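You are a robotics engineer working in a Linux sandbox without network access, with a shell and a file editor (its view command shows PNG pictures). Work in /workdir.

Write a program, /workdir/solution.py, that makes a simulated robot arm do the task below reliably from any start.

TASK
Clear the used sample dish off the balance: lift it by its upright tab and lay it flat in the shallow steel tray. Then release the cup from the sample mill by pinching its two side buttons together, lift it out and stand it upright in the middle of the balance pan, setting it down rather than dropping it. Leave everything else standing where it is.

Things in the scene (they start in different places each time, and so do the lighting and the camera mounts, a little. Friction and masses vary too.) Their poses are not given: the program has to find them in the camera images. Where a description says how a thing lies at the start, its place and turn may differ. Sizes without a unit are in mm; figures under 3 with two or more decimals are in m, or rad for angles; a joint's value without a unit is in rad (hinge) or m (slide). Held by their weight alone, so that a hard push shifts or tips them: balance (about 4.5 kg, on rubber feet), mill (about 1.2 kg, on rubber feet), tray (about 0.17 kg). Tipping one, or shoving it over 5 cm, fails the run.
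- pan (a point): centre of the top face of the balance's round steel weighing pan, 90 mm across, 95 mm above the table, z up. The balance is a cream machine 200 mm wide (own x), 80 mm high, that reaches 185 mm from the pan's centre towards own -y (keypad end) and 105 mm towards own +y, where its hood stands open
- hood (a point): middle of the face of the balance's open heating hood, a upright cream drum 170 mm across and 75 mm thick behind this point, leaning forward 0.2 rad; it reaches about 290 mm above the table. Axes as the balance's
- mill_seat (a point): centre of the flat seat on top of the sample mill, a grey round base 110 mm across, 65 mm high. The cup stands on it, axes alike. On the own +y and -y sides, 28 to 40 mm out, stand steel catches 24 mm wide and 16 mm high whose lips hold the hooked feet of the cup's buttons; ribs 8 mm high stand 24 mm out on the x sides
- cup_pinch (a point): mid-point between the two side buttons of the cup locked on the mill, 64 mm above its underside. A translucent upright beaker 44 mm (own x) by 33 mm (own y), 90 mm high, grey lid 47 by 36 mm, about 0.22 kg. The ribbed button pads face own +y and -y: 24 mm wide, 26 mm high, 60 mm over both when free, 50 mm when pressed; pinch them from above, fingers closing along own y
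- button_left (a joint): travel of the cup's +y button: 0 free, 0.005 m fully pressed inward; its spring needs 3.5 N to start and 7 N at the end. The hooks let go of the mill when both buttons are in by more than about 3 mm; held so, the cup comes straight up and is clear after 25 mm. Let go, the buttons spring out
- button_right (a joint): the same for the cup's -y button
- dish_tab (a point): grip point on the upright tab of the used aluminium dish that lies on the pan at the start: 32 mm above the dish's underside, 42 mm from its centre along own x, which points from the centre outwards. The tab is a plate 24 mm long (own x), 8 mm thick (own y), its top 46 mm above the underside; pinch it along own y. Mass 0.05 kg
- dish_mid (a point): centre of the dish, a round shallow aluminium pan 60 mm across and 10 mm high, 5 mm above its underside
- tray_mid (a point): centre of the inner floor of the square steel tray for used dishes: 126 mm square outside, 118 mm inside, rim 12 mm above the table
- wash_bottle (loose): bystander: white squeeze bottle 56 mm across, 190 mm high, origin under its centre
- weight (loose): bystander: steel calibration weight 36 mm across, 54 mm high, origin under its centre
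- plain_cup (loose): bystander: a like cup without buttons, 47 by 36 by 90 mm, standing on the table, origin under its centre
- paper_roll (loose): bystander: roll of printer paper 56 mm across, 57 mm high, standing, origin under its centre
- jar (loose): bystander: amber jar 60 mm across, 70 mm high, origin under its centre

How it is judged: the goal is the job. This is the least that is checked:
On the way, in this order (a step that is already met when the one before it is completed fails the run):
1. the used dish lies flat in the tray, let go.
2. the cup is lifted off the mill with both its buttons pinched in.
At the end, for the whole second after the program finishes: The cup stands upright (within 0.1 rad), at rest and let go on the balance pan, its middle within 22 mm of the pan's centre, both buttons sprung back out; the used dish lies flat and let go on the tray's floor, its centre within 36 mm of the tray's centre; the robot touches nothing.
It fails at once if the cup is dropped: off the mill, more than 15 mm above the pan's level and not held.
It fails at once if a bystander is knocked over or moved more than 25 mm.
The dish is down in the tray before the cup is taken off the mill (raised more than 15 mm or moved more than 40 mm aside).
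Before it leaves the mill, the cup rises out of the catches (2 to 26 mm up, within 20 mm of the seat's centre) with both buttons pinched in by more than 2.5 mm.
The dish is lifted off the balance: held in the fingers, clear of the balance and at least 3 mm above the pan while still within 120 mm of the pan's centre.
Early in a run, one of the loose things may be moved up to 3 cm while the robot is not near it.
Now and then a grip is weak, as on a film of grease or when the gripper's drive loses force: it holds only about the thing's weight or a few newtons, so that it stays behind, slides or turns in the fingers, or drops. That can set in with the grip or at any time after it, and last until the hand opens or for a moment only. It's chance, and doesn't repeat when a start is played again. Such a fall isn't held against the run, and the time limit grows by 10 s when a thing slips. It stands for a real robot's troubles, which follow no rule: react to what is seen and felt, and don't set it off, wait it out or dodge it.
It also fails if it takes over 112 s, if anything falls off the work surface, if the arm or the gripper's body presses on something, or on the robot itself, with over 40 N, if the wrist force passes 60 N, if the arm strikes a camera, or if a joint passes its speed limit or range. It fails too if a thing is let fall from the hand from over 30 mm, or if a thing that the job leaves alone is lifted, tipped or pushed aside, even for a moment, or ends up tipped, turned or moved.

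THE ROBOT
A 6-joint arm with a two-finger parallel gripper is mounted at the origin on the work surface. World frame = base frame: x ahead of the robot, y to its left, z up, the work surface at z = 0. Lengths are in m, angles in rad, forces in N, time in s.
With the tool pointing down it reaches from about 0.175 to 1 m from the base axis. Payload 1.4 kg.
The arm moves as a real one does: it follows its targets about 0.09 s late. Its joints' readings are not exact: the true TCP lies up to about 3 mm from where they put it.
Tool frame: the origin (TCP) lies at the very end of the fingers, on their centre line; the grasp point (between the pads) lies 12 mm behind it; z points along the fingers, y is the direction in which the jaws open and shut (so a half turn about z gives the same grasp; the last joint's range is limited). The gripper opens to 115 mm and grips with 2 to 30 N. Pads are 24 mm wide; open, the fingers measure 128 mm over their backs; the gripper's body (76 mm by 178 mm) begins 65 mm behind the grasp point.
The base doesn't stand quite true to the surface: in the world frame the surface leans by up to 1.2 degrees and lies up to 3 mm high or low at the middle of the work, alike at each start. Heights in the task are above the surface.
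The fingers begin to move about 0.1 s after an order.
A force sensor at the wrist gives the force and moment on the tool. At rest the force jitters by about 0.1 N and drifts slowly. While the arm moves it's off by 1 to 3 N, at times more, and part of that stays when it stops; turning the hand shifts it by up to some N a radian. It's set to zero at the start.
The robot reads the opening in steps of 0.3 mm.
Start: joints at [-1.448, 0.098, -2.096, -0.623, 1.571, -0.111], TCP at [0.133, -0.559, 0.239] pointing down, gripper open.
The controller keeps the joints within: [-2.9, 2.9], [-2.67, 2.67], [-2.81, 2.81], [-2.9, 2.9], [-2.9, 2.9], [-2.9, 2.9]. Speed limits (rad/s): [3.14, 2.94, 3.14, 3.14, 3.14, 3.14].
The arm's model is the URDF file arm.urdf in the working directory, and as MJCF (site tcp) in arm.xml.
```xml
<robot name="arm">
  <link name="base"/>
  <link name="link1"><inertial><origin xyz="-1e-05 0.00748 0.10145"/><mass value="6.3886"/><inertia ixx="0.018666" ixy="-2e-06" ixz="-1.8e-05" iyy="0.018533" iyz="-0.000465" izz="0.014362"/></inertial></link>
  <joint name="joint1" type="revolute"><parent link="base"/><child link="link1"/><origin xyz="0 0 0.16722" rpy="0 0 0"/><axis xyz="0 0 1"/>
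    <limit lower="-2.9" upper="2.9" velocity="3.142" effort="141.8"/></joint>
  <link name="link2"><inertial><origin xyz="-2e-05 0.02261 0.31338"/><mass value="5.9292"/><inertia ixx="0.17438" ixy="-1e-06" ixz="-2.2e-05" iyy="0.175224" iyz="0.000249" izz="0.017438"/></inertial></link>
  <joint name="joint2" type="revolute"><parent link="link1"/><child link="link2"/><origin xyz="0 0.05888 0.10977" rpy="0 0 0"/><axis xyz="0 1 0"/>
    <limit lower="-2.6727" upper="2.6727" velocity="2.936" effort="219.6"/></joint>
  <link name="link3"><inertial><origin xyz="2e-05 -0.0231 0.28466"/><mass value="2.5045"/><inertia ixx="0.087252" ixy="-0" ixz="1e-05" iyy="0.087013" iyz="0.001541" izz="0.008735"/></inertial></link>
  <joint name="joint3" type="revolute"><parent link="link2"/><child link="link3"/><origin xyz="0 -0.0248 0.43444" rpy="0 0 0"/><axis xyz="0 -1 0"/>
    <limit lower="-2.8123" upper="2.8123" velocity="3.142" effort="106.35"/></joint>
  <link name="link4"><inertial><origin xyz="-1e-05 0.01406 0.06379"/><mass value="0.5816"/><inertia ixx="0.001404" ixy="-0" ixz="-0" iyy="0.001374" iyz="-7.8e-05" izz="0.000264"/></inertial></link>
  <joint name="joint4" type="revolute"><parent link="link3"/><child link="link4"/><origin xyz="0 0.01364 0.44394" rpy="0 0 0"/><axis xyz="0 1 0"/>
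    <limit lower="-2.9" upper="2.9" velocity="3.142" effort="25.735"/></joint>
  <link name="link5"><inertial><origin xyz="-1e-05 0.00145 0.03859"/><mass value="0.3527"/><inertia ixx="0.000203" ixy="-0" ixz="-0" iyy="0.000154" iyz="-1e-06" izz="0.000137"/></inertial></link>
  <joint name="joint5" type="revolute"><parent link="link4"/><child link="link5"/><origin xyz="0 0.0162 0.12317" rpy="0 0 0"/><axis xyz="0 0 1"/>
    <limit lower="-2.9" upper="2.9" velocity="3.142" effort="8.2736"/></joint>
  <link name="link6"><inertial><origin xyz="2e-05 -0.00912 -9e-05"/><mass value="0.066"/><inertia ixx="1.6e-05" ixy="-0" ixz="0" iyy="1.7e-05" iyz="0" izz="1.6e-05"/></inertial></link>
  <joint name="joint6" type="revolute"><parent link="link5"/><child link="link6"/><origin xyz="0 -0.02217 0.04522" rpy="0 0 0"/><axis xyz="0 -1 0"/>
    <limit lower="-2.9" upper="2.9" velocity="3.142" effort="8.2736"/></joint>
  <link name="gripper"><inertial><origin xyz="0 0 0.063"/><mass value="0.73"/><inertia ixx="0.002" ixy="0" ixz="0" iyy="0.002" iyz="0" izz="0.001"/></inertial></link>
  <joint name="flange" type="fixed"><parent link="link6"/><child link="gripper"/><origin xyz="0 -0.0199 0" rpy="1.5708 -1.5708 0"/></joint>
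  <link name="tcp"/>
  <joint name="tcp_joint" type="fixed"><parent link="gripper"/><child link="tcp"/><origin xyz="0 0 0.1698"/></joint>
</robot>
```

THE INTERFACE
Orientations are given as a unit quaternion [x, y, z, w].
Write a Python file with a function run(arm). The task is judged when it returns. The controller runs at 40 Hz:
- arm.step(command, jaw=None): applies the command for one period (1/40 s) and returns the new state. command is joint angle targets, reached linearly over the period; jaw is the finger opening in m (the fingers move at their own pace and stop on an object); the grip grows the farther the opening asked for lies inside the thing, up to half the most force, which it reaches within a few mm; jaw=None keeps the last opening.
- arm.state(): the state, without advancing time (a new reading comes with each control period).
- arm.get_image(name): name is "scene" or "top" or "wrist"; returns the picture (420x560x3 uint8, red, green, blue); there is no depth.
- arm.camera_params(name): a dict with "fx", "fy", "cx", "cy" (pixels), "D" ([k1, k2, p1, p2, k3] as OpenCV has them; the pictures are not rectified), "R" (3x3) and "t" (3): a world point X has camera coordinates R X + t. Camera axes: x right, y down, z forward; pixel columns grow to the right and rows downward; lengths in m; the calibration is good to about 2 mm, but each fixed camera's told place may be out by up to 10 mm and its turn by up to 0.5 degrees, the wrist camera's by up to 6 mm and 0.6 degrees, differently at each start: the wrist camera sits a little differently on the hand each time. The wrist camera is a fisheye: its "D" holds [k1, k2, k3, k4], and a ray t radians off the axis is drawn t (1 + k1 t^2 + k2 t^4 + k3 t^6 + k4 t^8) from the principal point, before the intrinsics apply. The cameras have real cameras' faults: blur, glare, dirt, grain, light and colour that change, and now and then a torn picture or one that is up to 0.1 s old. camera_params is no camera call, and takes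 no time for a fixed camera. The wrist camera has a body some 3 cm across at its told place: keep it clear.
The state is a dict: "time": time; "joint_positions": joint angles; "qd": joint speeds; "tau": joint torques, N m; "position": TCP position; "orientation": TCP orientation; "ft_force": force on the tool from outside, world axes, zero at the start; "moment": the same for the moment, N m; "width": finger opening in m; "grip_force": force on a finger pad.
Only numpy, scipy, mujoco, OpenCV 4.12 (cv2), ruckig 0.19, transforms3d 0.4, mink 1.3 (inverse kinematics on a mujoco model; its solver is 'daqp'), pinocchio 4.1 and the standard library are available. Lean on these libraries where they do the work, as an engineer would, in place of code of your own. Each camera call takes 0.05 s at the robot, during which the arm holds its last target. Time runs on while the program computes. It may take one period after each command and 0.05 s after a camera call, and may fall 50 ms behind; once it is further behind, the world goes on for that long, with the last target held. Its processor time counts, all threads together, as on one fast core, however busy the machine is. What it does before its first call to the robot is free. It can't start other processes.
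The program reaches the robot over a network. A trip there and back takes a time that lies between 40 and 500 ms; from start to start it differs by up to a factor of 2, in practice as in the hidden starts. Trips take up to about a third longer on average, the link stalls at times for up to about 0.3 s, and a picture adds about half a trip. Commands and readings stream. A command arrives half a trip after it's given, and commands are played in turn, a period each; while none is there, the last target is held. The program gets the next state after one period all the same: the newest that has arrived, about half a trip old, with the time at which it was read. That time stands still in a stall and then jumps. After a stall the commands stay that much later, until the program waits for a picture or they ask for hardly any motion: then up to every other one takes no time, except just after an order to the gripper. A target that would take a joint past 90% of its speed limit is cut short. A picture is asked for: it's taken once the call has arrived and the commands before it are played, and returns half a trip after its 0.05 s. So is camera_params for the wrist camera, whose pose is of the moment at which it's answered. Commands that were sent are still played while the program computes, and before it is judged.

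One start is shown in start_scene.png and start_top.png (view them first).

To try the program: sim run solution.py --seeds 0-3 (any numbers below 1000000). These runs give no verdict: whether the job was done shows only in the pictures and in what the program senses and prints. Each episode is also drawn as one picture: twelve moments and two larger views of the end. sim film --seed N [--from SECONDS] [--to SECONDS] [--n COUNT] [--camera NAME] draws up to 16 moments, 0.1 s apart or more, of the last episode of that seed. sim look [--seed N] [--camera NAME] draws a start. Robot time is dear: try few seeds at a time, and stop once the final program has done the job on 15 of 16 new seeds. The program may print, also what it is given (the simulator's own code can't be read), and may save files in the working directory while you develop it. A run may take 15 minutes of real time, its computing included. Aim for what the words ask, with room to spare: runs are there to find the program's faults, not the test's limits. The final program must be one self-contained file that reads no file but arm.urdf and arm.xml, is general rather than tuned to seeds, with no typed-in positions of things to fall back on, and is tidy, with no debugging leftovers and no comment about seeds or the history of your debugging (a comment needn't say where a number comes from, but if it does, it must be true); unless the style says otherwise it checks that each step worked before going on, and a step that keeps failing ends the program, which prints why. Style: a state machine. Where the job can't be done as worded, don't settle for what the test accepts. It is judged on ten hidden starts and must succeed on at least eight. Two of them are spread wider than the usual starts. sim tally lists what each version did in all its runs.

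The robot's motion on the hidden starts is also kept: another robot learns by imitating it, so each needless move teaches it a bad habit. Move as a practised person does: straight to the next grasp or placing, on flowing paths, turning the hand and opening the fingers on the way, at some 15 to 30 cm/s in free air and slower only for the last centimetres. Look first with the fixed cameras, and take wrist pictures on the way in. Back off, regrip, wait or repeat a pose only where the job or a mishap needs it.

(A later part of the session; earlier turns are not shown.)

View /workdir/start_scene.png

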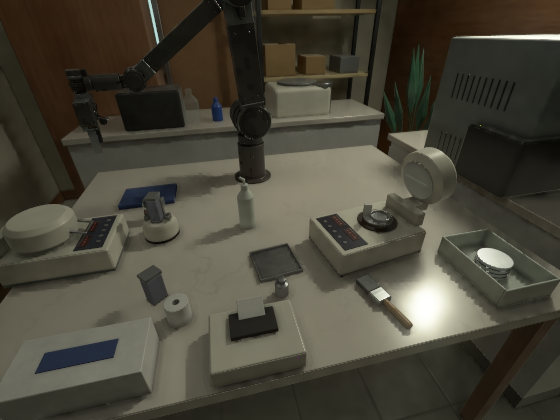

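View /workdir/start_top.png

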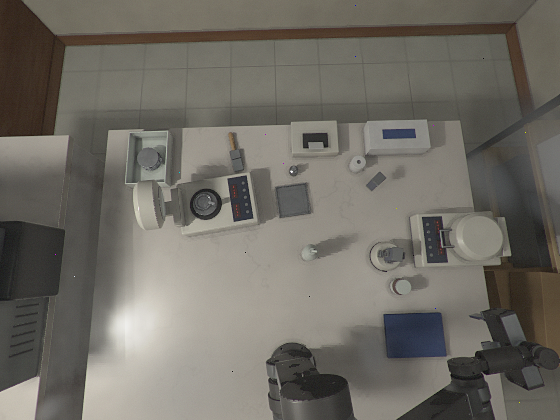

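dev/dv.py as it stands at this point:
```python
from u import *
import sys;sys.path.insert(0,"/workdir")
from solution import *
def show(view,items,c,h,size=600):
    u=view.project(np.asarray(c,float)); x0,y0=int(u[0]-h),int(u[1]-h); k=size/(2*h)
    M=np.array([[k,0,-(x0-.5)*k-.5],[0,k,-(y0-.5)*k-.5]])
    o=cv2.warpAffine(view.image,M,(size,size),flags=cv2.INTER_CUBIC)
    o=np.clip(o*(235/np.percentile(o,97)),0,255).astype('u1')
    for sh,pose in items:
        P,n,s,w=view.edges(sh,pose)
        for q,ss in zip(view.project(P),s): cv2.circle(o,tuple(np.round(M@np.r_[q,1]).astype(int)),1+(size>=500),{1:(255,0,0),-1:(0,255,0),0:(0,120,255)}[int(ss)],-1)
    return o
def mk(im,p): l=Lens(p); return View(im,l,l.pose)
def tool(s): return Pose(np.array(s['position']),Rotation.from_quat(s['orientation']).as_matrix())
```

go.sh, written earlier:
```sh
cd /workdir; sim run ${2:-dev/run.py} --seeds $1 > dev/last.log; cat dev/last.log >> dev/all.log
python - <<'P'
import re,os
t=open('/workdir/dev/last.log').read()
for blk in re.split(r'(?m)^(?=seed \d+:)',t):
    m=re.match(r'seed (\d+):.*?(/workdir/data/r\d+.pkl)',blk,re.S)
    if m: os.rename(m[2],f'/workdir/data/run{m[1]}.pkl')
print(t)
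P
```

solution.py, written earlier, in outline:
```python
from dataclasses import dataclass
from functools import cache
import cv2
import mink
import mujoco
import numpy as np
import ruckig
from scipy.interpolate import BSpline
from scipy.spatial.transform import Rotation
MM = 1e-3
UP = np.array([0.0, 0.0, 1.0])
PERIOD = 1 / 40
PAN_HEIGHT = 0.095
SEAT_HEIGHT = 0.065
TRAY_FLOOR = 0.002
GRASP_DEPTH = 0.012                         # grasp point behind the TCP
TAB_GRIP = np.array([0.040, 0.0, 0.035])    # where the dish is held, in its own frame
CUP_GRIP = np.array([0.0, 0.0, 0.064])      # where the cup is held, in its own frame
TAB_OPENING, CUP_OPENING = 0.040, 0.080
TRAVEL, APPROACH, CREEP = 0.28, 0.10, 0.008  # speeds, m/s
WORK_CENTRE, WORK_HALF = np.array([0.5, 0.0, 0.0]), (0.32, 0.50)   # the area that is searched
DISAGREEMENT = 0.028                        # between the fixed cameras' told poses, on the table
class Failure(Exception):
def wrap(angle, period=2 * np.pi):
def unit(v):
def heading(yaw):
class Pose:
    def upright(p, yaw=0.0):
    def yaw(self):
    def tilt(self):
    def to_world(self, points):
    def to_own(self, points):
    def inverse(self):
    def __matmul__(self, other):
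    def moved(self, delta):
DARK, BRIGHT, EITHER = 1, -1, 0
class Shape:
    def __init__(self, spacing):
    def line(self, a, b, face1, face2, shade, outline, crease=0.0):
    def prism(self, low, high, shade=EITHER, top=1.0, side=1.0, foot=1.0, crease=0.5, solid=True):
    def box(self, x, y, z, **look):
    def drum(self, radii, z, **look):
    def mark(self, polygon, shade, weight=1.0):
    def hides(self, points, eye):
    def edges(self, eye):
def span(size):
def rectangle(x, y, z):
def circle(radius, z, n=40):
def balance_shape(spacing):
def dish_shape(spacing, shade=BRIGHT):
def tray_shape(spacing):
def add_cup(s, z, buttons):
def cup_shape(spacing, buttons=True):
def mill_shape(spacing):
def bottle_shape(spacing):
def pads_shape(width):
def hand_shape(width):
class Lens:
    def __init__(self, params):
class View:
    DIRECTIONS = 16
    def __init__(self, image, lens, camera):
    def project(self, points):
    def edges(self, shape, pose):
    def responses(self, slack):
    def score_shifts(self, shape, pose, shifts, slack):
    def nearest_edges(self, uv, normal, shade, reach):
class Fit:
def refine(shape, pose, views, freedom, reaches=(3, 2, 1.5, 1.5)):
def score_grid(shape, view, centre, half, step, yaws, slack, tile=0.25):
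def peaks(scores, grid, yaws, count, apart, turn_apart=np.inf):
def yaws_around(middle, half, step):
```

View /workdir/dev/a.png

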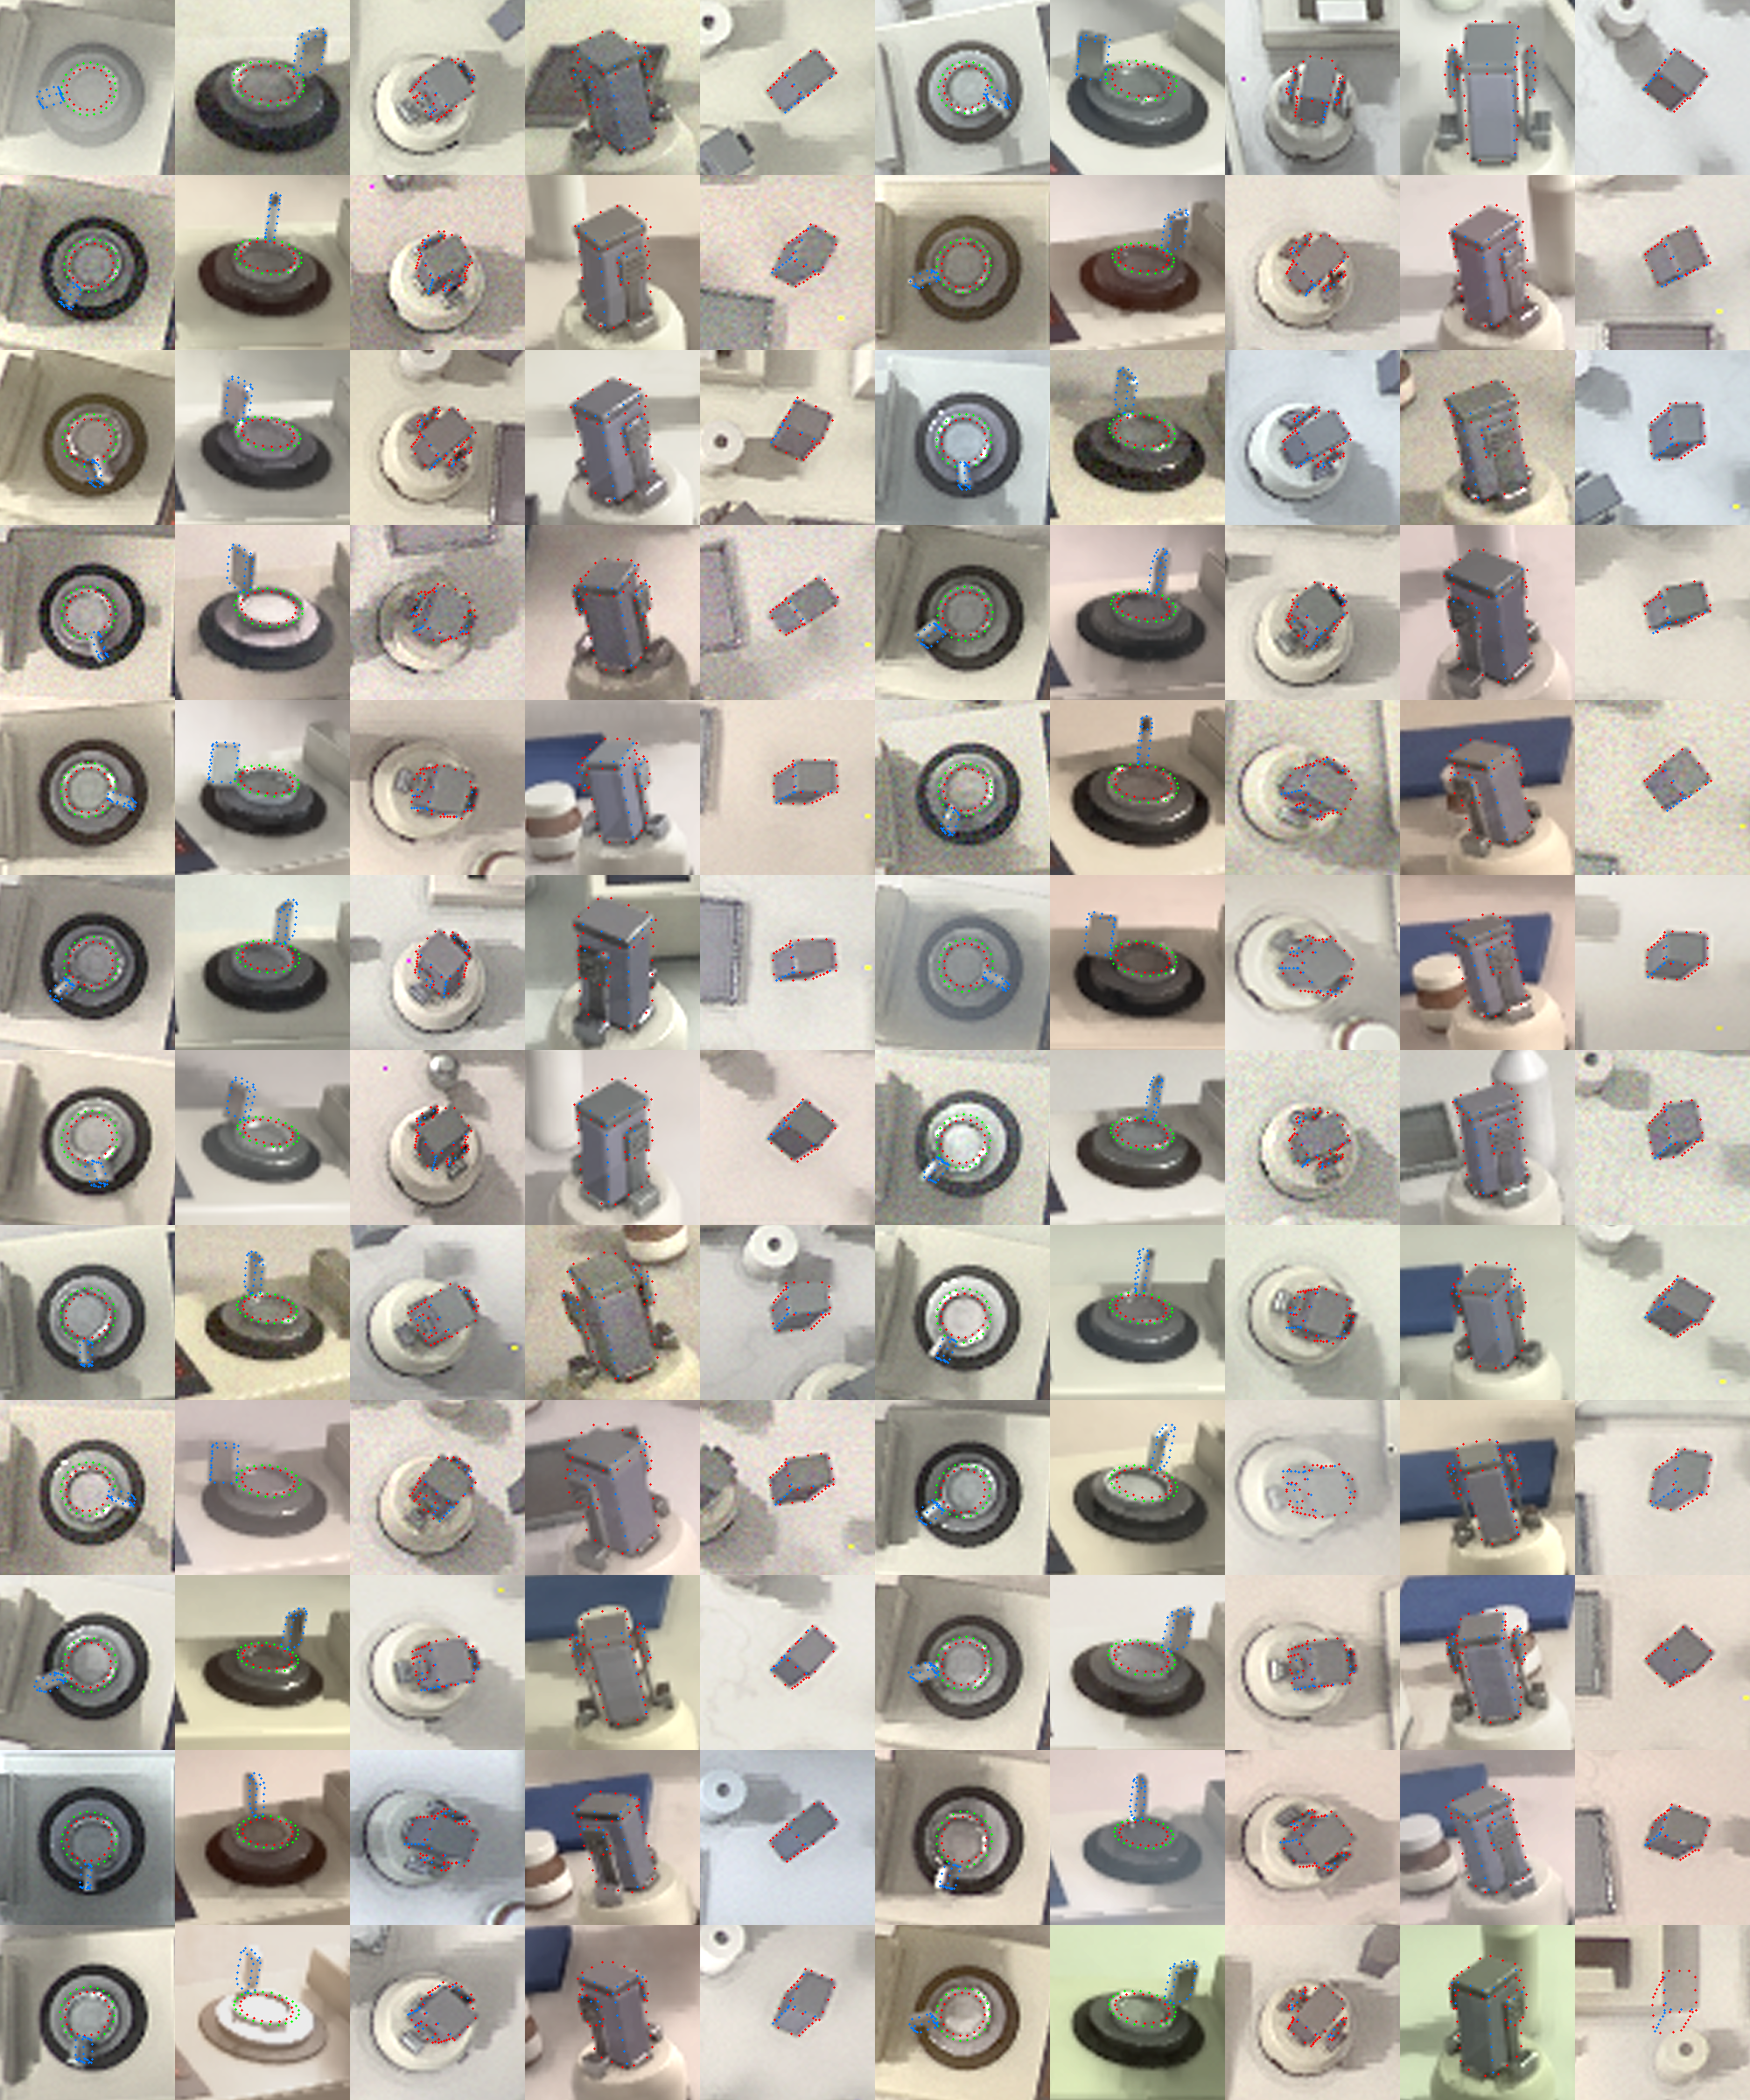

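```bash
cd /workdir/dev; bash go.sh 3,5
```

```text
seed 3: ran (32.72 s, 2.77 s of it while the program computed)
  peaks (forces smoothed over 0.04 s; joint_speed as a share of its limit): {'wrist_N': 13.88, 'joint_speed': 0.24}
  printed:
      0.0 s  survey
           balance [483.4 214.4   0. ] yaw 0.031 sc 0.86
           tray [ 479.6 -359.8    0. ] yaw 0.012 sc 0.70
           mill [ 581.8 -154.7    0. ] yaw 2.368 sc 0.58
           bottle [467.9 -87.4   0. ] yaw -0.000 sc 0.53
           plain cup [ 614.4 -366.4    0. ] yaw 0.448 sc 0.61
           mill0 [ 581.8 -154.7    0. ] yaw 2.300 sc 0.00
           dish0 [483.4 214.4  95. ] yaw 2.000 sc 0.00
      1.4 s  reach_dish
           w balance [482.4 216.7  -0.7] yaw 0.036 sc 0.82
           w dish [483.8 218.7  94.2] yaw 1.985 sc 0.63
           grasp [ 0.4677  0.2553  0.1292 -1.1563  0.18  ] 0.0249
      7.3 s  grip_dish
           re tray [ 500.5 -366.6    0. ] yaw 0.008 sc 0.71
           re mill [ 581.9 -154.7    0. ] yaw 2.335 sc 0.59
           re bottle [465.2 -85.5   0. ] yaw -0.000 sc 0.61
           re plain cup [ 624.9 -377.7    0. ] yaw 0.445 sc 0.50
      9.7 s  carry_dish
           place [ 0.4796 -0.3393  0.0364 -0.8963  0.18  ] 0.0396
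     13.1 s  lay_dish
           held [ 505.  -370.5   60.3] yaw 2.246 sc 0.63
           heldrel [ 0.0003 -0.0001 -0.0023] 0.0291
           w tray [ 489.8 -366.9   -2.2] yaw 0.017 sc 0.85
           touch 0.0008
           laid [ 496.4 -375.2   -0.7] yaw 2.243 sc 0.53
           laidrel [-0.0026  0.     -0.0013]
     16.7 s  reach_cup
           w mill [ 576.9 -152.5   -6.1] yaw 2.325 sc 0.57
           grasp [ 0.5769 -0.1525  0.1229 -0.8162  0.    ] 0.0558
     19.3 s  pinch_cup
           half [-0.2485 -0.1064 -0.6893] 0.0551 5.1194
           full [-0.2578 -0.7388 -0.9212] 0.0489 14.9975
     23.4 s  carry_cup
           place [ 0.4826  0.2166  0.1586 -1.0994  0.    ] 0.0397
     26.3 s  set_cup
           held [482.5 217.4 129.9] yaw 2.042 sc 0.29
           heldrel [ 0.0008 -0.     -0.0005] 0.0085
           w balance [481.8 216.   -1.9] yaw 0.039 sc 0.88
           touch -0.0007
           stood [482.2 217.8  91.3] yaw 2.042 sc 0.30
           rel [0.0004 0.0018 0.0933]
    Done: the dish lies in the tray and the cup stands on the pan.
    /workdir/data/r1799216718875092017.pkl
seed 5: ran (32.47 s, 1.85 s of it while the program computed)
  peaks (forces smoothed over 0.04 s; joint_speed as a share of its limit): {'wrist_N': 13.39, 'joint_speed': 0.55}
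  printed:
      0.0 s  survey
           balance [560.1 183.1   0. ] yaw -0.093 sc 0.89
           tray [ 642.4 -106.1    0. ] yaw 1.465 sc 0.71
           mill [ 538.4 -256.2    0. ] yaw 2.014 sc 0.63
           bottle [428.8 -68.9   0. ] yaw -0.000 sc 0.51
           plain cup [ 634.5 -380.2    0. ] yaw -0.009 sc 0.71
           mill0 [ 538.4 -256.2    0. ] yaw 2.000 sc 0.00
           dish0 [560.1 183.1  95. ] yaw -1.283 sc 0.00
      1.3 s  reach_dish
           w balance [563.6 179.7  -1.5] yaw -0.086 sc 0.91
           w dish [563.6 181.9  93.5] yaw -3.007 sc 0.70
           grasp [0.524  0.1766 0.1285 0.1344 0.12  ] 0.0144
             the tab points another way than it seemed
      6.8 s  reach_dish
           w balance [561.5 181.   -1.1] yaw -0.083 sc 0.92
           w dish [561.9 182.9  93.8] yaw -3.007 sc 0.73
           grasp [0.5223 0.1775 0.1288 0.1342 0.12  ] 0.0147
      9.3 s  grip_dish
           re tray [615.4 -94.9   0. ] yaw 1.499 sc 0.69
           re mill [ 538.2 -256.     0. ] yaw 2.035 sc 0.63
           re bottle [437.2 -59.5   0. ] yaw -0.000 sc 0.56
           re plain cup [ 634.7 -380.4    0. ] yaw -0.012 sc 0.70
     11.8 s  carry_dish
           place [ 0.5897 -0.08    0.0358 -0.5589  0.12  ] 0.0182
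     13.8 s  lay_dish
           held [ 624.5 -100.8   62.5] yaw 2.583 sc 0.67
           heldrel [ 0.     -0.0007  0.0005] 0.0198
           w tray [613.2 -98.4  -3.6] yaw 1.461 sc 0.75
           touch 0.0012
           laid [ 621.6 -102.9    0.9] yaw 2.586 sc 0.75
           laidrel [-0.0015 -0.0007  0.0013]
     17.2 s  reach_cup
           w mill [ 538.4 -255.3   -5.3] yaw 2.037 sc 0.63
           grasp [ 0.5384 -0.2553  0.1237 -1.105   0.    ] 0.112
     19.8 s  pinch_cup
           half [-0.056  -0.2408 -0.9207] 0.0551 5.1985
           full [ 0.0956 -1.1388 -1.1764] 0.0492 14.9662
     23.9 s  carry_cup
           place [ 0.5618  0.181   0.1583 -1.1882  0.    ] 0.0373
     26.4 s  set_cup
           held [560.8 181.4 128.3] yaw 1.953 sc 0.38
           heldrel [ 0.001   0.0002 -0.0006] 0.0014
           w balance [562.8 181.6  -1.4] yaw -0.086 sc 0.91
           touch 0.001
           stood [561.9 182.6  89.2] yaw 1.971 sc 0.48
           rel [-0.0011  0.0009  0.0906]
    Done: the dish lies in the tray and the cup stands on the pan.
    /workdir/data/r1799216714434136528.pkl
seed 3 drawn, picture: /workdir/pics/film_29_3.png
seed 5 drawn, picture: /workdir/pics/film_29_5.png
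2 run
```

```bash
cd /workdir/dev; cat > fv.py <<'E'
from dv import *
import sys
def getview(f):
    class L: K=f['K']; maps=np.meshgrid(np.arange(660,dtype='f4'),np.arange(440,dtype='f4'))
    v=View(f['im'],L,Pose(*f['cam']))
    for so,p,R in f['bl']:
        b=Shape(1);b.solids=so;v.blockers.append((b,Pose(p,R)))
    return v
def run(s): return pickle.load(open(f'/workdir/data/run{s}.pkl','rb'))
if __name__=='__main__':
  ims=[]
  for s in sys.argv[1].split(','):
    for f in run(s)['fits']:
        if len(sys.argv)>2 and f['n'] not in sys.argv[2].split(','): continue
        sh=Shape(1);sh.rows=f['sh'];sh.solids=f['solids'];P=Pose(*f['pose']);v=getview(f)
        e=v.edges(sh,P)[0]
        if not len(e): e=P.to_world(sh.rows[:,:3])
        u=v.project(e);i=np.argmin(np.linalg.norm(u-(u.min(0)+u.max(0))/2,axis=1))
        c=v.camera.to_world(np.linalg.solve(v.K,np.r_[(u.min(0)+u.max(0))/2,1]))
        o=show(v,[(sh,P)],c,max(50,int(np.ptp(u,axis=0).max()*.65)),450);cv2.putText(o,f"{s} {f['n']} {f['score']:.2f}",(5,20),0,.6,(255,255,0),2);ims.append(o)
  sheet('a.png',ims,4)
E
python fv.py 3,5; python - <<'E'
from fv import *
for s in (3,5):
    L=run(s)['log'];A=np.array([np.r_[r['time'],r['position'][2]*1e3,r['ft_force'],r['width']*1e3,r['grip_force']] for q,j,r in L])
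    big=np.flatnonzero(A[:,4]>4); 
    for i in big[np.r_[True,np.diff(big)>40]]: print(A[i-24:i+26:2].round(2),'\n')
E
```

View /workdir/dev/a.png

View /workdir/pics/film_29_5.png

```text
[[15.22 27.89 -0.33 -0.02 -0.58  7.98 15.  ]
 [15.28 27.9  -0.28 -0.04 -0.52  7.98 15.  ]
 [15.32 27.66 -0.25  0.03 -0.42  7.98 15.  ]
 [15.38 27.2   0.04  0.13 -0.49  7.98 15.  ]
 [15.42 26.62 -0.06  0.14 -0.56  7.98 15.  ]
 [15.48 26.   -0.13  0.06 -0.67  7.98 15.  ]
 [15.52 25.41  0.07 -0.   -0.7   7.98 15.  ]
 [15.58 24.87 -0.09 -0.09 -0.85  7.98 15.  ]
 [15.62 24.38  0.1   0.05 -0.51  7.98 15.  ]
 [15.68 23.97 -0.27  0.44  1.    7.98 15.  ]
 [15.72 23.82 -0.36  0.27  2.05  7.98 15.  ]
 [15.78 23.7  -0.4   0.5   2.83  7.98 15.  ]
 [15.82 23.56 -0.61  0.42  4.01  7.98 15.  ]
 [15.88 23.29 -0.45  0.38  3.6   7.98 15.  ]
 [15.92 22.83 -0.51  0.48  3.56  7.98 15.  ]
 [15.98 22.32 -0.32  0.39  3.58  7.98 15.  ]
 [16.02 21.95 -0.55  0.41  3.03  7.98 15.  ]
 [16.08 22.08  0.02 -0.36  1.3   7.98 15.  ]
 [16.12 22.41 -0.15 -0.15 -0.54  7.98 15.  ]
 [16.18 22.83  0.01 -0.2  -0.19  9.04  0.  ]
 [16.23 23.18 -0.05 -0.09  0.1  14.36  0.  ]
 [16.81 23.81 -0.21 -0.05 -0.09 39.9   0.  ]
 [16.86 23.82 -0.23 -0.04 -0.09 39.9   0.  ]
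 [16.91 23.82 -0.02  0.05 -0.14 39.9   0.  ]
 [16.96 23.82 -0.17 -0.07 -0.02 39.9   0.  ]] 

[[ 22.28 111.07  -0.12   0.26   0.57  55.06   5.12]
 [ 22.32 111.07  -0.05   0.4    0.67  55.06   5.12]
 [ 22.38 111.07  -0.07   0.42   0.61  55.06   5.12]
 [ 22.42 111.07  -0.14   0.35   0.54  55.06   5.12]
 [ 22.48 111.07  -0.07   0.39   0.6   55.06   5.12]
 [ 22.52 111.07  -0.01   0.25   0.79  55.06   5.12]
 [ 22.58 111.07   0.01   0.32   0.58  55.06   5.12]
 [ 22.62 111.07  -0.06   0.48   0.53  55.06   5.12]
 [ 22.68 111.07  -0.21   0.21   0.64  55.06   5.12]
 [ 22.72 111.07  -0.08   0.32   0.54  55.06   5.12]
 [ 22.78 111.07  -0.1    0.32   0.56  55.06   5.12]
 [ 22.82 111.07  -0.18   0.3    1.07  54.     5.54]
 [ 22.88 111.15  -1.3    1.77   8.39  48.94  16.19]
 [ 22.92 111.21   0.13   0.71   1.4   48.94  15.02]
 [ 22.98 111.22   0.29   0.94   1.15  48.94  14.99]
 [ 23.02 111.22   0.21   0.77   0.82  48.94  15.  ]
 [ 23.08 111.22   0.25   0.88   0.82  48.94  15.  ]
 [ 23.12 111.22   0.29   0.74   0.96  48.94  15.  ]
 [ 23.18 111.22   0.15   0.72   0.81  48.94  15.  ]
 [ 23.22 111.22   0.38   0.77   0.94  48.94  15.  ]
 [ 23.28 111.22   0.29   0.78   0.82  48.94  15.  ]
 [ 23.32 111.22   0.32   0.76   0.93  48.94  15.  ]
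 [ 23.38 111.22   0.34   0.77   0.92  48.94  15.  ]
 [ 23.42 111.22   0.29   0.74   0.82  48.94  15.  ]
 [ 23.67 111.22   0.23   0.77   0.84  48.94  15.  ]] 

[[ 28.36 149.46  -0.19   0.12  -2.21  48.94  15.  ]
 [ 28.41 148.87   0.02   0.11  -2.44  48.94  15.  ]
 [ 28.46 148.24   0.03   0.3   -2.54  48.94  15.  ]
 [ 28.51 147.64   0.09   0.46  -2.42  48.94  15.  ]
 [ 28.56 147.1   -0.03   0.12  -2.5   48.94  15.  ]
 [ 28.61 146.63   0.11   0.04  -2.6   48.94  15.  ]
 [ 28.66 146.2   -0.    -0.03  -2.55  48.94  15.  ]
 [ 28.71 145.79  -0.04   0.25  -2.41  48.94  15.  ]
 [ 28.76 145.39   0.07   0.15  -2.32  48.94  15.  ]
 [ 28.81 144.99  -0.09   0.02  -2.41  48.94  15.  ]
 [ 28.86 144.66  -1.27   0.09   0.81  48.94  14.98]
 [ 28.91 144.65  -1.24  -0.3    2.54  48.94  15.  ]
 [ 28.96 144.62  -2.01  -0.69   5.37  48.94  15.  ]
 [ 29.01 144.59  -2.65  -0.96   7.89  49.21  15.  ]
 [ 29.06 144.57  -3.26  -1.1    9.65  49.21  15.  ]
 [ 29.11 144.55  -3.67  -1.27  12.    49.21  15.  ]
 [ 29.16 144.53  -4.3   -1.4   13.79  49.21  15.  ]
 [ 29.21 144.57  -3.37  -1.02  11.36  49.21  14.99]
 [ 29.26 144.71   1.32   0.48   1.94  48.94  15.01]
 [ 29.31 144.7    0.58   0.34   0.89  48.94  15.  ]
 [ 29.36 144.55   0.47   0.02  -0.42  52.4    5.95]
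 [ 29.41 144.5    0.41   0.11  -0.15  58.79   3.75]
 [ 29.46 144.45  -0.17   0.18  -0.04  66.23   0.  ]
 [ 29.51 144.35  -0.05   0.03  -0.03  73.95   0.  ]
 [ 29.56 144.27   0.12   0.08  -0.12  77.94   0.  ]] 

[[15.77 25.92 -0.2  -0.55 -0.41  7.98 14.99]
 [15.82 26.03 -0.06 -0.57 -0.26  7.98 14.99]
 [15.87 26.2  -0.08 -0.62 -0.22  7.98 14.99]
 [15.92 26.24 -0.43 -0.49 -0.3   7.98 14.99]
 [15.97 26.04 -0.3  -0.59 -0.29  7.98 14.99]
 [16.02 25.6  -0.11 -0.51 -0.25  7.98 14.99]
 [16.07 25.02 -0.3  -0.49 -0.27  7.98 14.99]
 [16.12 24.4  -0.21 -0.52 -0.23  7.98 14.99]
 [16.17 23.8  -0.2  -0.64 -0.39  7.98 14.99]
 [16.22 23.27 -0.06 -0.58 -0.44  7.98 14.99]
 [16.27 22.81 -0.01 -0.56 -0.37  7.98 14.99]
 [16.32 22.64 -0.77 -0.4   3.5   7.98 14.99]
 [16.37 22.6  -1.17 -0.14  4.66  7.98 14.99]
 [16.42 22.55 -1.64 -0.27  6.78  7.98 14.99]
 [16.47 22.51 -1.65  0.06  8.26  7.98 14.99]
 [16.52 22.47 -2.14  0.09  9.97  7.98 14.99]
 [16.57 22.43 -2.32  0.45 11.33  7.98 14.99]
 [16.62 22.45 -2.37  0.29 10.04  7.98 14.99]
 [16.67 22.52  0.65 -0.81  3.8   7.98 14.99]
 [16.72 22.62  0.11 -0.47  1.28  7.98 14.99]
 [16.77 22.58 -0.35 -0.52  0.35  9.84  0.  ]
 [16.82 22.38 -0.31 -0.52  0.24 15.43  0.  ]
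 [17.37 22.67 -0.19 -0.53  0.18 39.9   0.  ]
 [17.42 22.67 -0.31 -0.49  0.15 39.9   0.  ]
 [17.47 22.65 -0.23 -0.45  0.02 39.9   0.  ]] 

[[ 28.12 150.34  -0.06   0.01  -1.74  48.94  14.97]
 [ 28.17 150.51  -0.05  -0.17  -1.89  48.94  14.97]
 [ 28.22 150.65  -0.07  -0.02  -1.68  48.94  14.97]
 [ 28.27 150.62   0.06   0.05  -1.84  48.94  14.97]
 [ 28.32 150.31   0.21  -0.13  -1.9   48.94  14.97]
 [ 28.37 149.78  -0.02  -0.18  -1.87  48.94  14.97]
 [ 28.42 149.15   0.12  -0.15  -1.83  48.94  14.97]
 [ 28.47 148.51  -0.19  -0.13  -2.01  48.94  14.97]
 [ 28.52 147.93  -0.21  -0.09  -1.86  48.94  14.97]
 [ 28.57 147.42  -0.11   0.08  -1.78  48.94  14.97]
 [ 28.62 146.99  -0.84   0.24   0.13  48.94  14.94]
 [ 28.67 146.92  -1.96  -0.41   3.31  49.21  14.96]
 [ 28.72 146.9   -2.26  -0.79   4.9   49.21  14.96]
 [ 28.77 146.87  -3.29  -0.93   7.27  49.21  14.96]
 [ 28.82 146.85  -3.76  -1.     9.16  49.21  14.96]
 [ 28.87 146.83  -4.06  -1.22  10.96  49.21  14.97]
 [ 28.92 146.81  -4.7   -1.39  12.94  49.21  14.97]
 [ 28.97 146.81  -4.65  -1.23  12.73  49.21  14.97]
 [ 29.02 146.93  -0.05  -0.5    5.77  49.21  14.96]
 [ 29.07 147.02   0.85  -0.15   0.5   48.94  14.97]
 [ 29.12 146.82  -0.33   0.11   1.09  51.07   6.59]
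 [ 29.17 146.79   0.29  -0.03   0.99  56.66   4.58]
 [ 29.22 146.69   0.04  -0.17   0.1   63.84   0.  ]
 [ 29.27 146.53   0.03  -0.04   0.01  71.55   0.  ]
 [ 29.32 146.46   0.05  -0.07   0.12  76.87   0.  ]]
```

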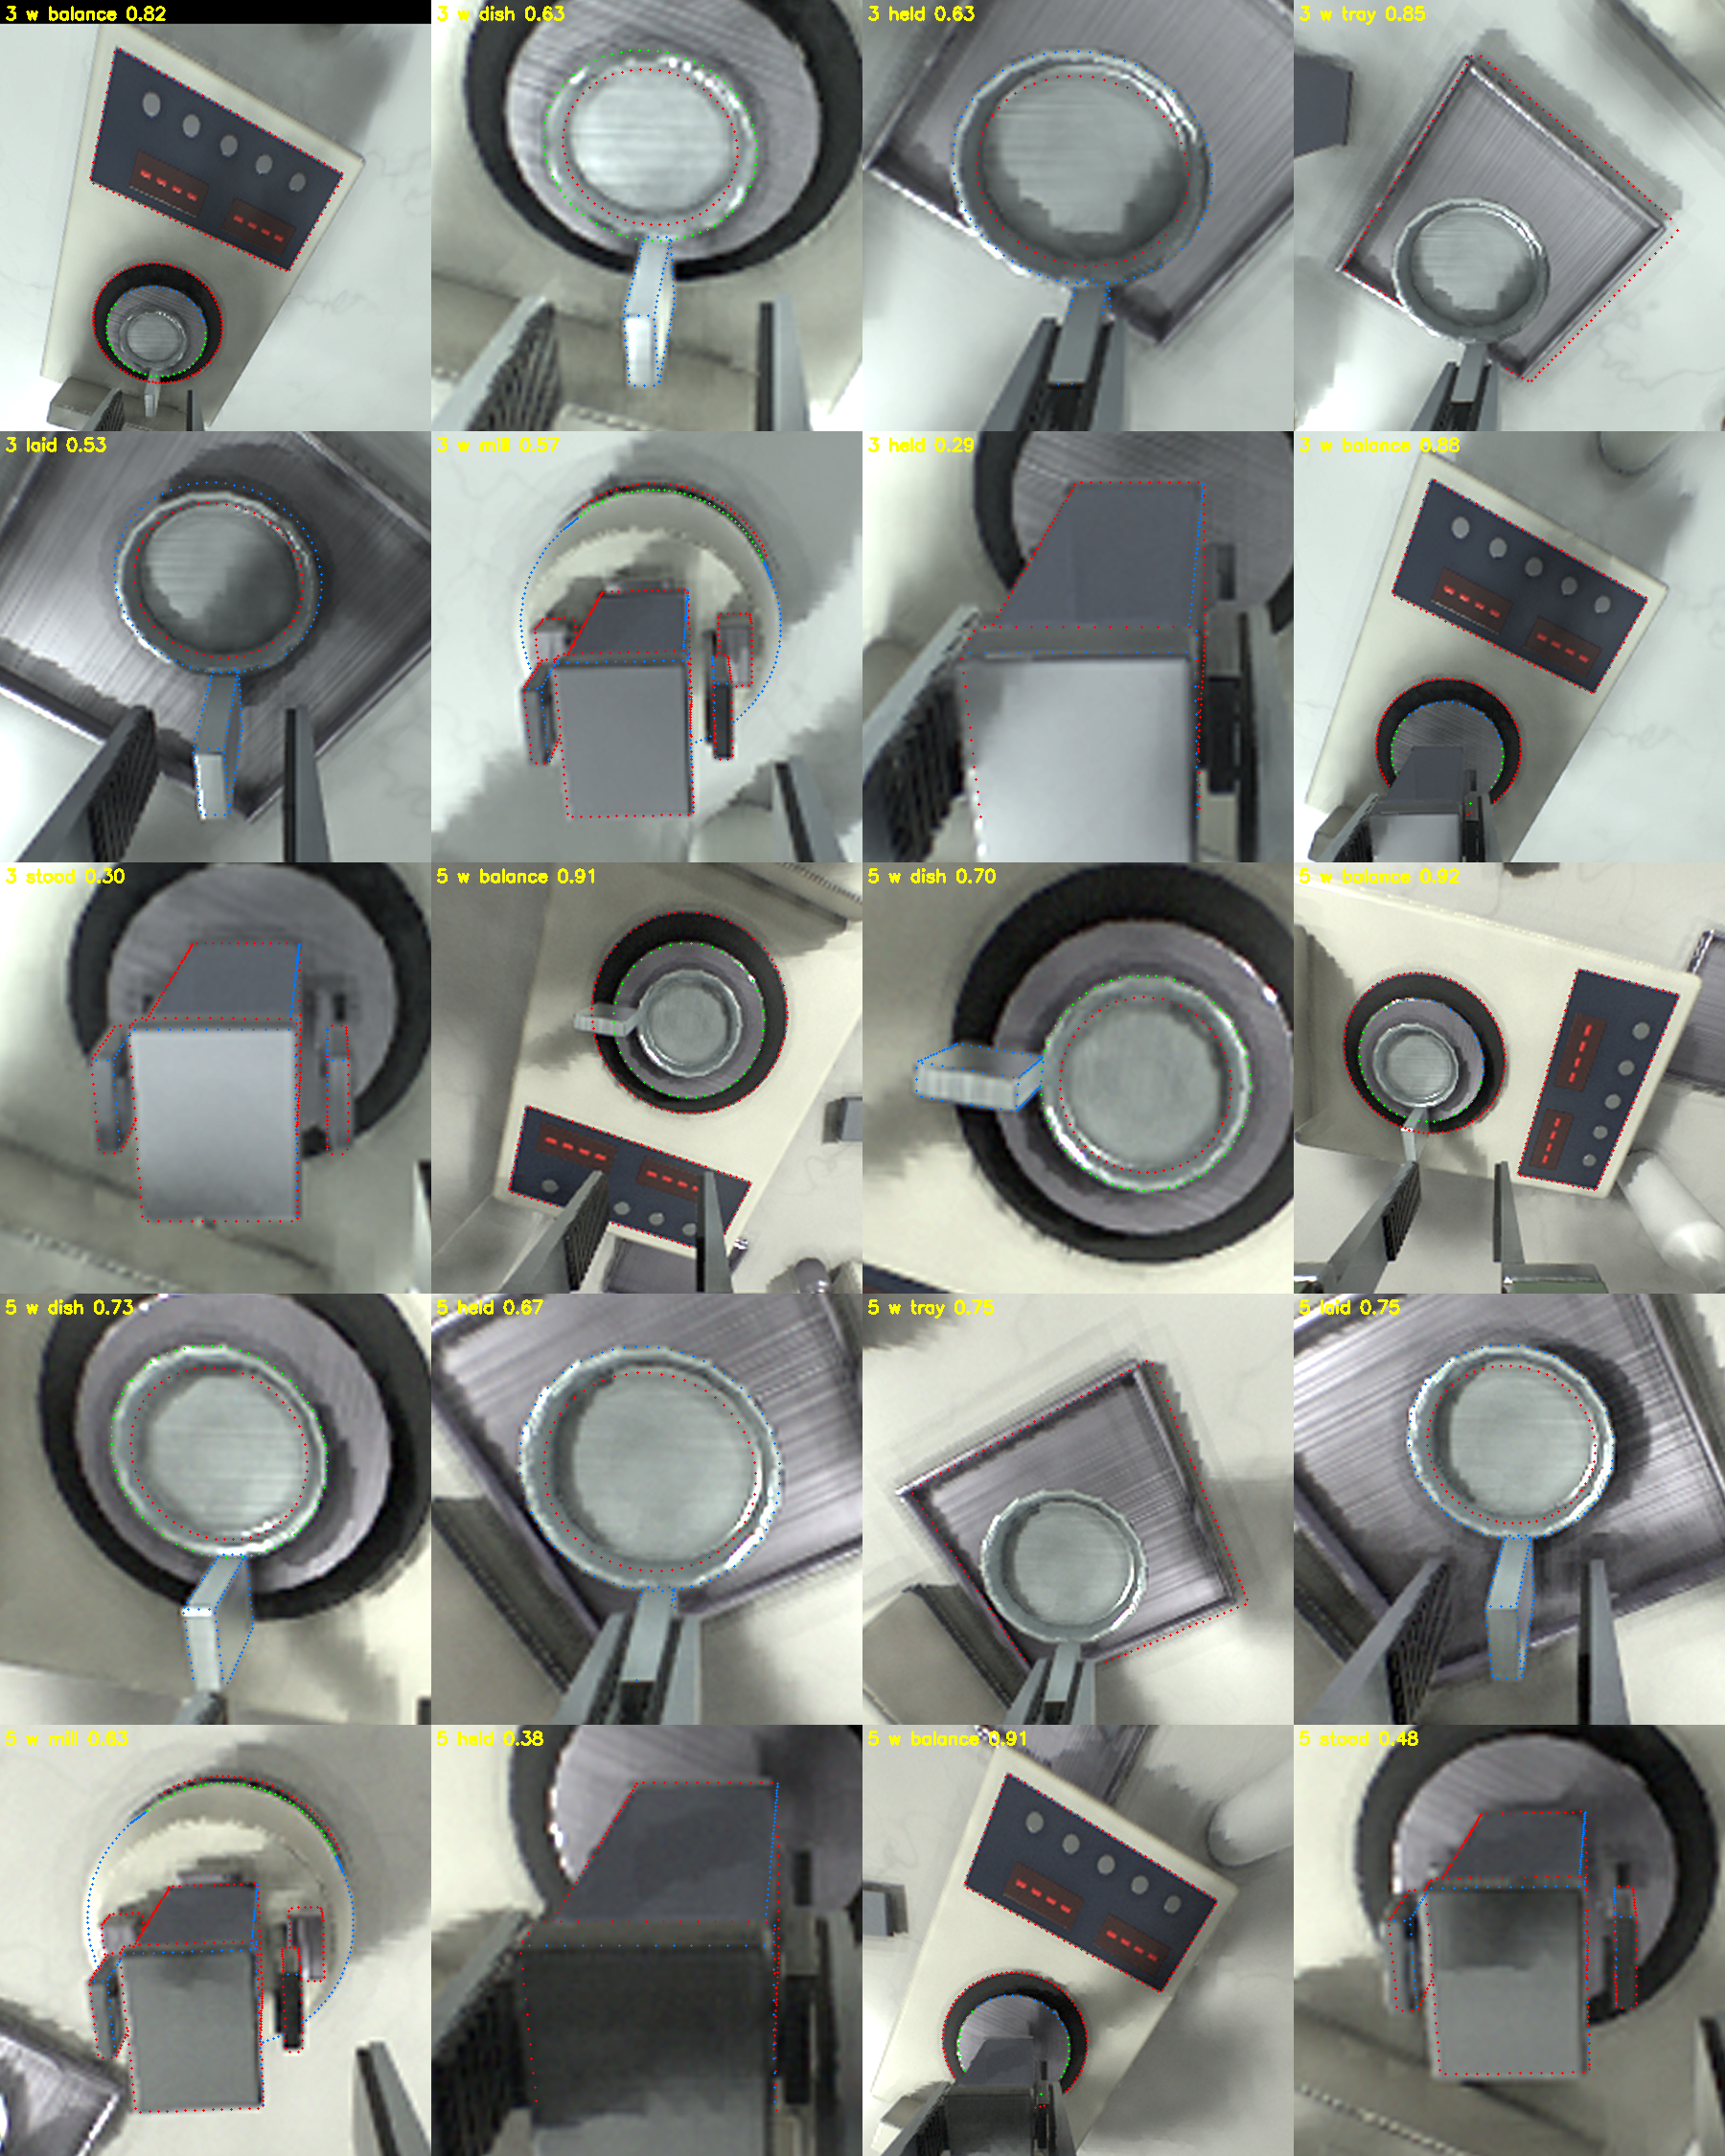

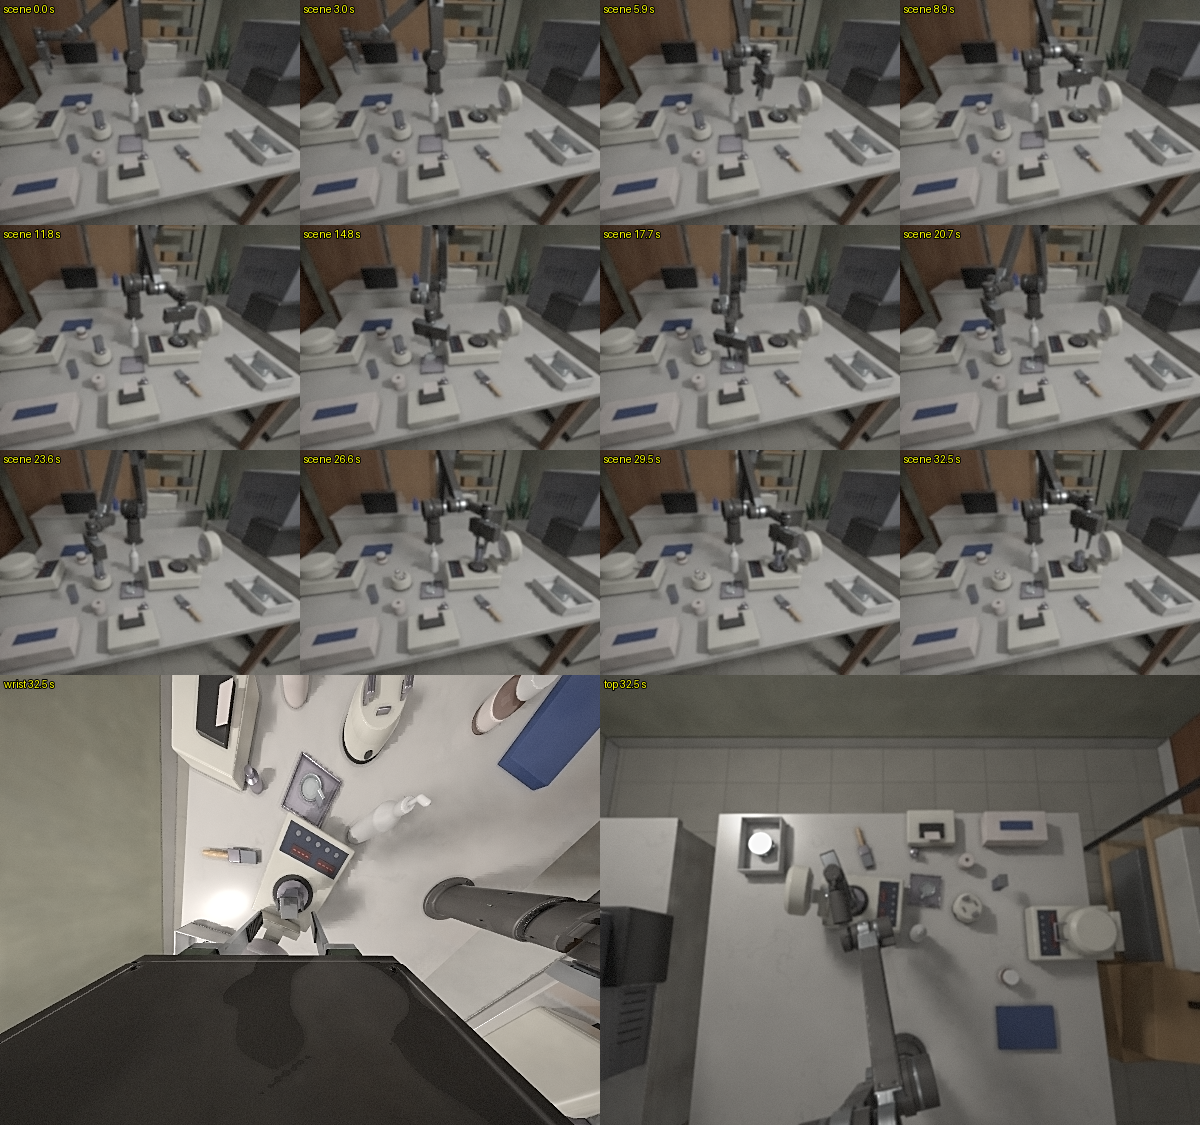

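```bash
cd /workdir/dev; cat > t7.py <<'E'
from fv import *
import solution as S,time
GT=[1.9,-1.98,2.7,2,-2.78,-3.03,-2.78,2.4,-1.88,2.8,2.4,-2.08,-2.78,2.5,-3.08,2.8,-1.88,2.3,2.1,1.9,3.1,2.9,-3.08,1.9]
sets=[]
for s in range(24):
    d=load(s)
    for k in(0,1): sets.append((s,[mk(d[n][k],d[n+'_p']) for n in('top','scene')]))
for s in(3,5):
    d=run(s);sets.append((s,[mk(d['pics'][i][1],d['par'][n]) for i,n in enumerate(('top','scene'))]))
Y=np.arange(0,6.28,.1);res={}
tab=Shape(3).box((30,54),8,(8,46),foot=0,crease=.3)
for s,V in sets:
    fs=find_on_table(balance_shape(16),V,yaws_around(0,.75,.125));P=[f.pose.p+[0,0,.095] for f in fs]
    def rec(n,sc):
        near=np.abs(wrap(Y-GT[s]))<.35; res.setdefault(n,[]).append((sc[near].max()-sc[~near].max())/sc.std())
    for n,sh,h in(('dish',dish_shape(4),.006),('tab',tab,.002),('tab4',tab,.004),('dish4',dish_shape(4),.004)):
        sc=[score_grid(sh,v,p,h,.002,Y,0)[0].max(axis=(1,2)) for v,p in zip(V,P)]
        rec(n,sc[0]+sc[1]);rec(n+'_top',sc[0]);rec(n+'_sc',sc[1])
    # gap in the black ring
    v=V[0];g=v.image.mean(2).astype('f4')
    def samp(v,p,r,z,off=0):
        X=p+np.c_[r*np.cos(Y+off),r*np.sin(Y+off),Y*0+z];u=v.project(X).astype('f4');return cv2.remap(v.image.mean(2).astype('f4'),u[None],None,1)[0]
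for n,r in res.items(): print(n,np.sort(r)[:7].round(2),np.median(r).round(2))
E
python t7.py
```

```text
dish [-0.1   0.29  0.35  0.47  0.56  0.58  0.64] 1.74
dish_top [-1.62 -1.36 -1.35 -1.21 -1.11 -1.06 -1.03] -0.23
dish_sc [0.17 0.19 0.26 0.44 0.45 0.48 0.48] 1.28
tab [0.36 0.43 0.46 0.65 0.67 0.74 0.98] 1.75
tab_top [-1.38 -1.34 -1.32 -1.18 -1.18 -1.01 -0.91] 0.07
tab_sc [0.26 0.29 0.34 0.35 0.39 0.47 0.48] 1.76
tab4 [0.14 0.34 0.42 0.49 0.5  0.63 0.63] 1.45
tab4_top [-1.54 -1.52 -1.4  -1.28 -0.94 -0.89 -0.76] -0.18
tab4_sc [0.15 0.21 0.23 0.24 0.25 0.27 0.35] 1.17
dish4 [0.35 0.37 0.55 0.62 0.68 0.71 0.84] 1.6
dish4_top [-1.68 -1.42 -1.28 -1.04 -0.96 -0.82 -0.81] -0.0
dish4_sc [0.05 0.15 0.17 0.2  0.27 0.39 0.59] 1.52
```

```bash
cd /workdir/dev; python - <<'E'
s=open('t7.py').read()
s=s[:s.index("    for n,sh,h in")]+'''    sc=[score_grid(tab,v,p,.002,.002,Y,0)[0].max(axis=(1,2)) for v,p in zip(V,P)]
    sd=[score_grid(dish_shape(4),v,p,.004,.002,Y,0)[0].max(axis=(1,2)) for v,p in zip(V,P)]
    v=V[0];b=fs[0].pose
    ring=np.vstack([circle(r,83,120) for r in(51,54,57)])*MM
    ring=ring[~Shape(100).drum((49,49),(90,95)).hides(ring,b.to_own(v.camera.p))];W=b.to_world(ring)
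    g=cv2.remap(v.image.mean(2).astype('f4'),v.project(W).astype('f4')[None],None,1)[0];g-=np.median(g)
    r=[]
    for y in Y:
        d=Pose.upright(P[0],y);h=tab.hides(d.to_own(W),d.to_own(v.camera.p));r.append(g[h].sum()/np.sqrt(h.sum()+2))
    r=np.array(r);z=lambda a:a/a.std()
    rec('ring',r);rec('ring+tabsc',z(r)+z(sc[1]));rec('ring+tab',z(r)+z(sc[1]+sc[0]));rec('ring+dish',z(r)+z(sd[1]+sd[0]));rec('r+dsc',z(r)+z(sd[1]))
for n,r in res.items(): print(n,np.sort(r)[:7].round(2),np.median(r).round(2))
'''
open('t7.py','w').write(s)
E
python t7.py
```

```text
ring [-3.23 -3.21 -3.21 -3.19 -3.06 -2.81 -2.8 ] 1.43
ring+tabsc [-1.19 -1.   -0.98 -0.39 -0.35 -0.33 -0.09] 2.57
ring+tab [-0.77 -0.69 -0.69 -0.17 -0.11  0.12  0.15] 2.33
ring+dish [-0.58 -0.38 -0.29 -0.23 -0.18 -0.04  0.07] 2.36
r+dsc [-1.39 -1.29 -1.27 -0.73 -0.61 -0.5  -0.37] 2.66
```

```bash
cd /workdir/dev; python - <<'E'
s=open('t7.py').read()
s=s[:s.index("    rec('ring',r)")]+'''    rec('tab+dish',z(sc[0]+sc[1])+z(sd[0]+sd[1]))
    rec('tab+dish+ring',z(sc[0]+sc[1])+z(sd[0]+sd[1])+.5*z(r))
    rec('tab+ring',z(sc[0]+sc[1])+.3*z(r))
    rec('dish w',.5*sd[0]+sd[1]); rec('tab w',.5*sc[0]+sc[1])
    for nm,sh in(('fine',dish_shape(2.5)),('tab',tab)):
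        sv=[]
        for v,p in zip(V,P):
            sv.append(np.array([refine(sh,Pose.upright(p,y),[v],[.003,.003,0,0,0,.04],(1.5,1.5)).score for y in Y]))
        rec('ref'+nm,sv[0]+sv[1]);rec('refw'+nm,.5*sv[0]+sv[1])
for n,r in res.items(): print(n,np.sort(r)[:7].round(2),np.median(r).round(2))
'''
open('t7.py','w').write(s)
E
python t7.py
```

```text
tab+dish [0.65 0.7  0.74 0.77 0.78 0.88 0.97] 1.76
tab+dish+ring [0.52 0.64 0.91 1.04 1.15 1.16 1.2 ] 2.09
tab+ring [0.22 0.48 0.57 0.62 0.65 0.97 0.99] 2.09
dish w [0.28 0.31 0.47 0.48 0.91 0.91 0.91] 1.39
tab w [0.51 0.71 0.8  0.82 0.85 1.   1.11] 1.68
reffine [0.67 0.73 0.86 1.13 1.31 1.4  1.44] 2.41
refwfine [0.72 0.72 0.83 0.98 1.13 1.21 1.23] 2.26
reftab [0.59 0.73 0.75 0.97 1.   1.08 1.11] 2.19
refwtab [0.77 0.83 0.86 0.93 0.96 1.07 1.08] 2.09
```

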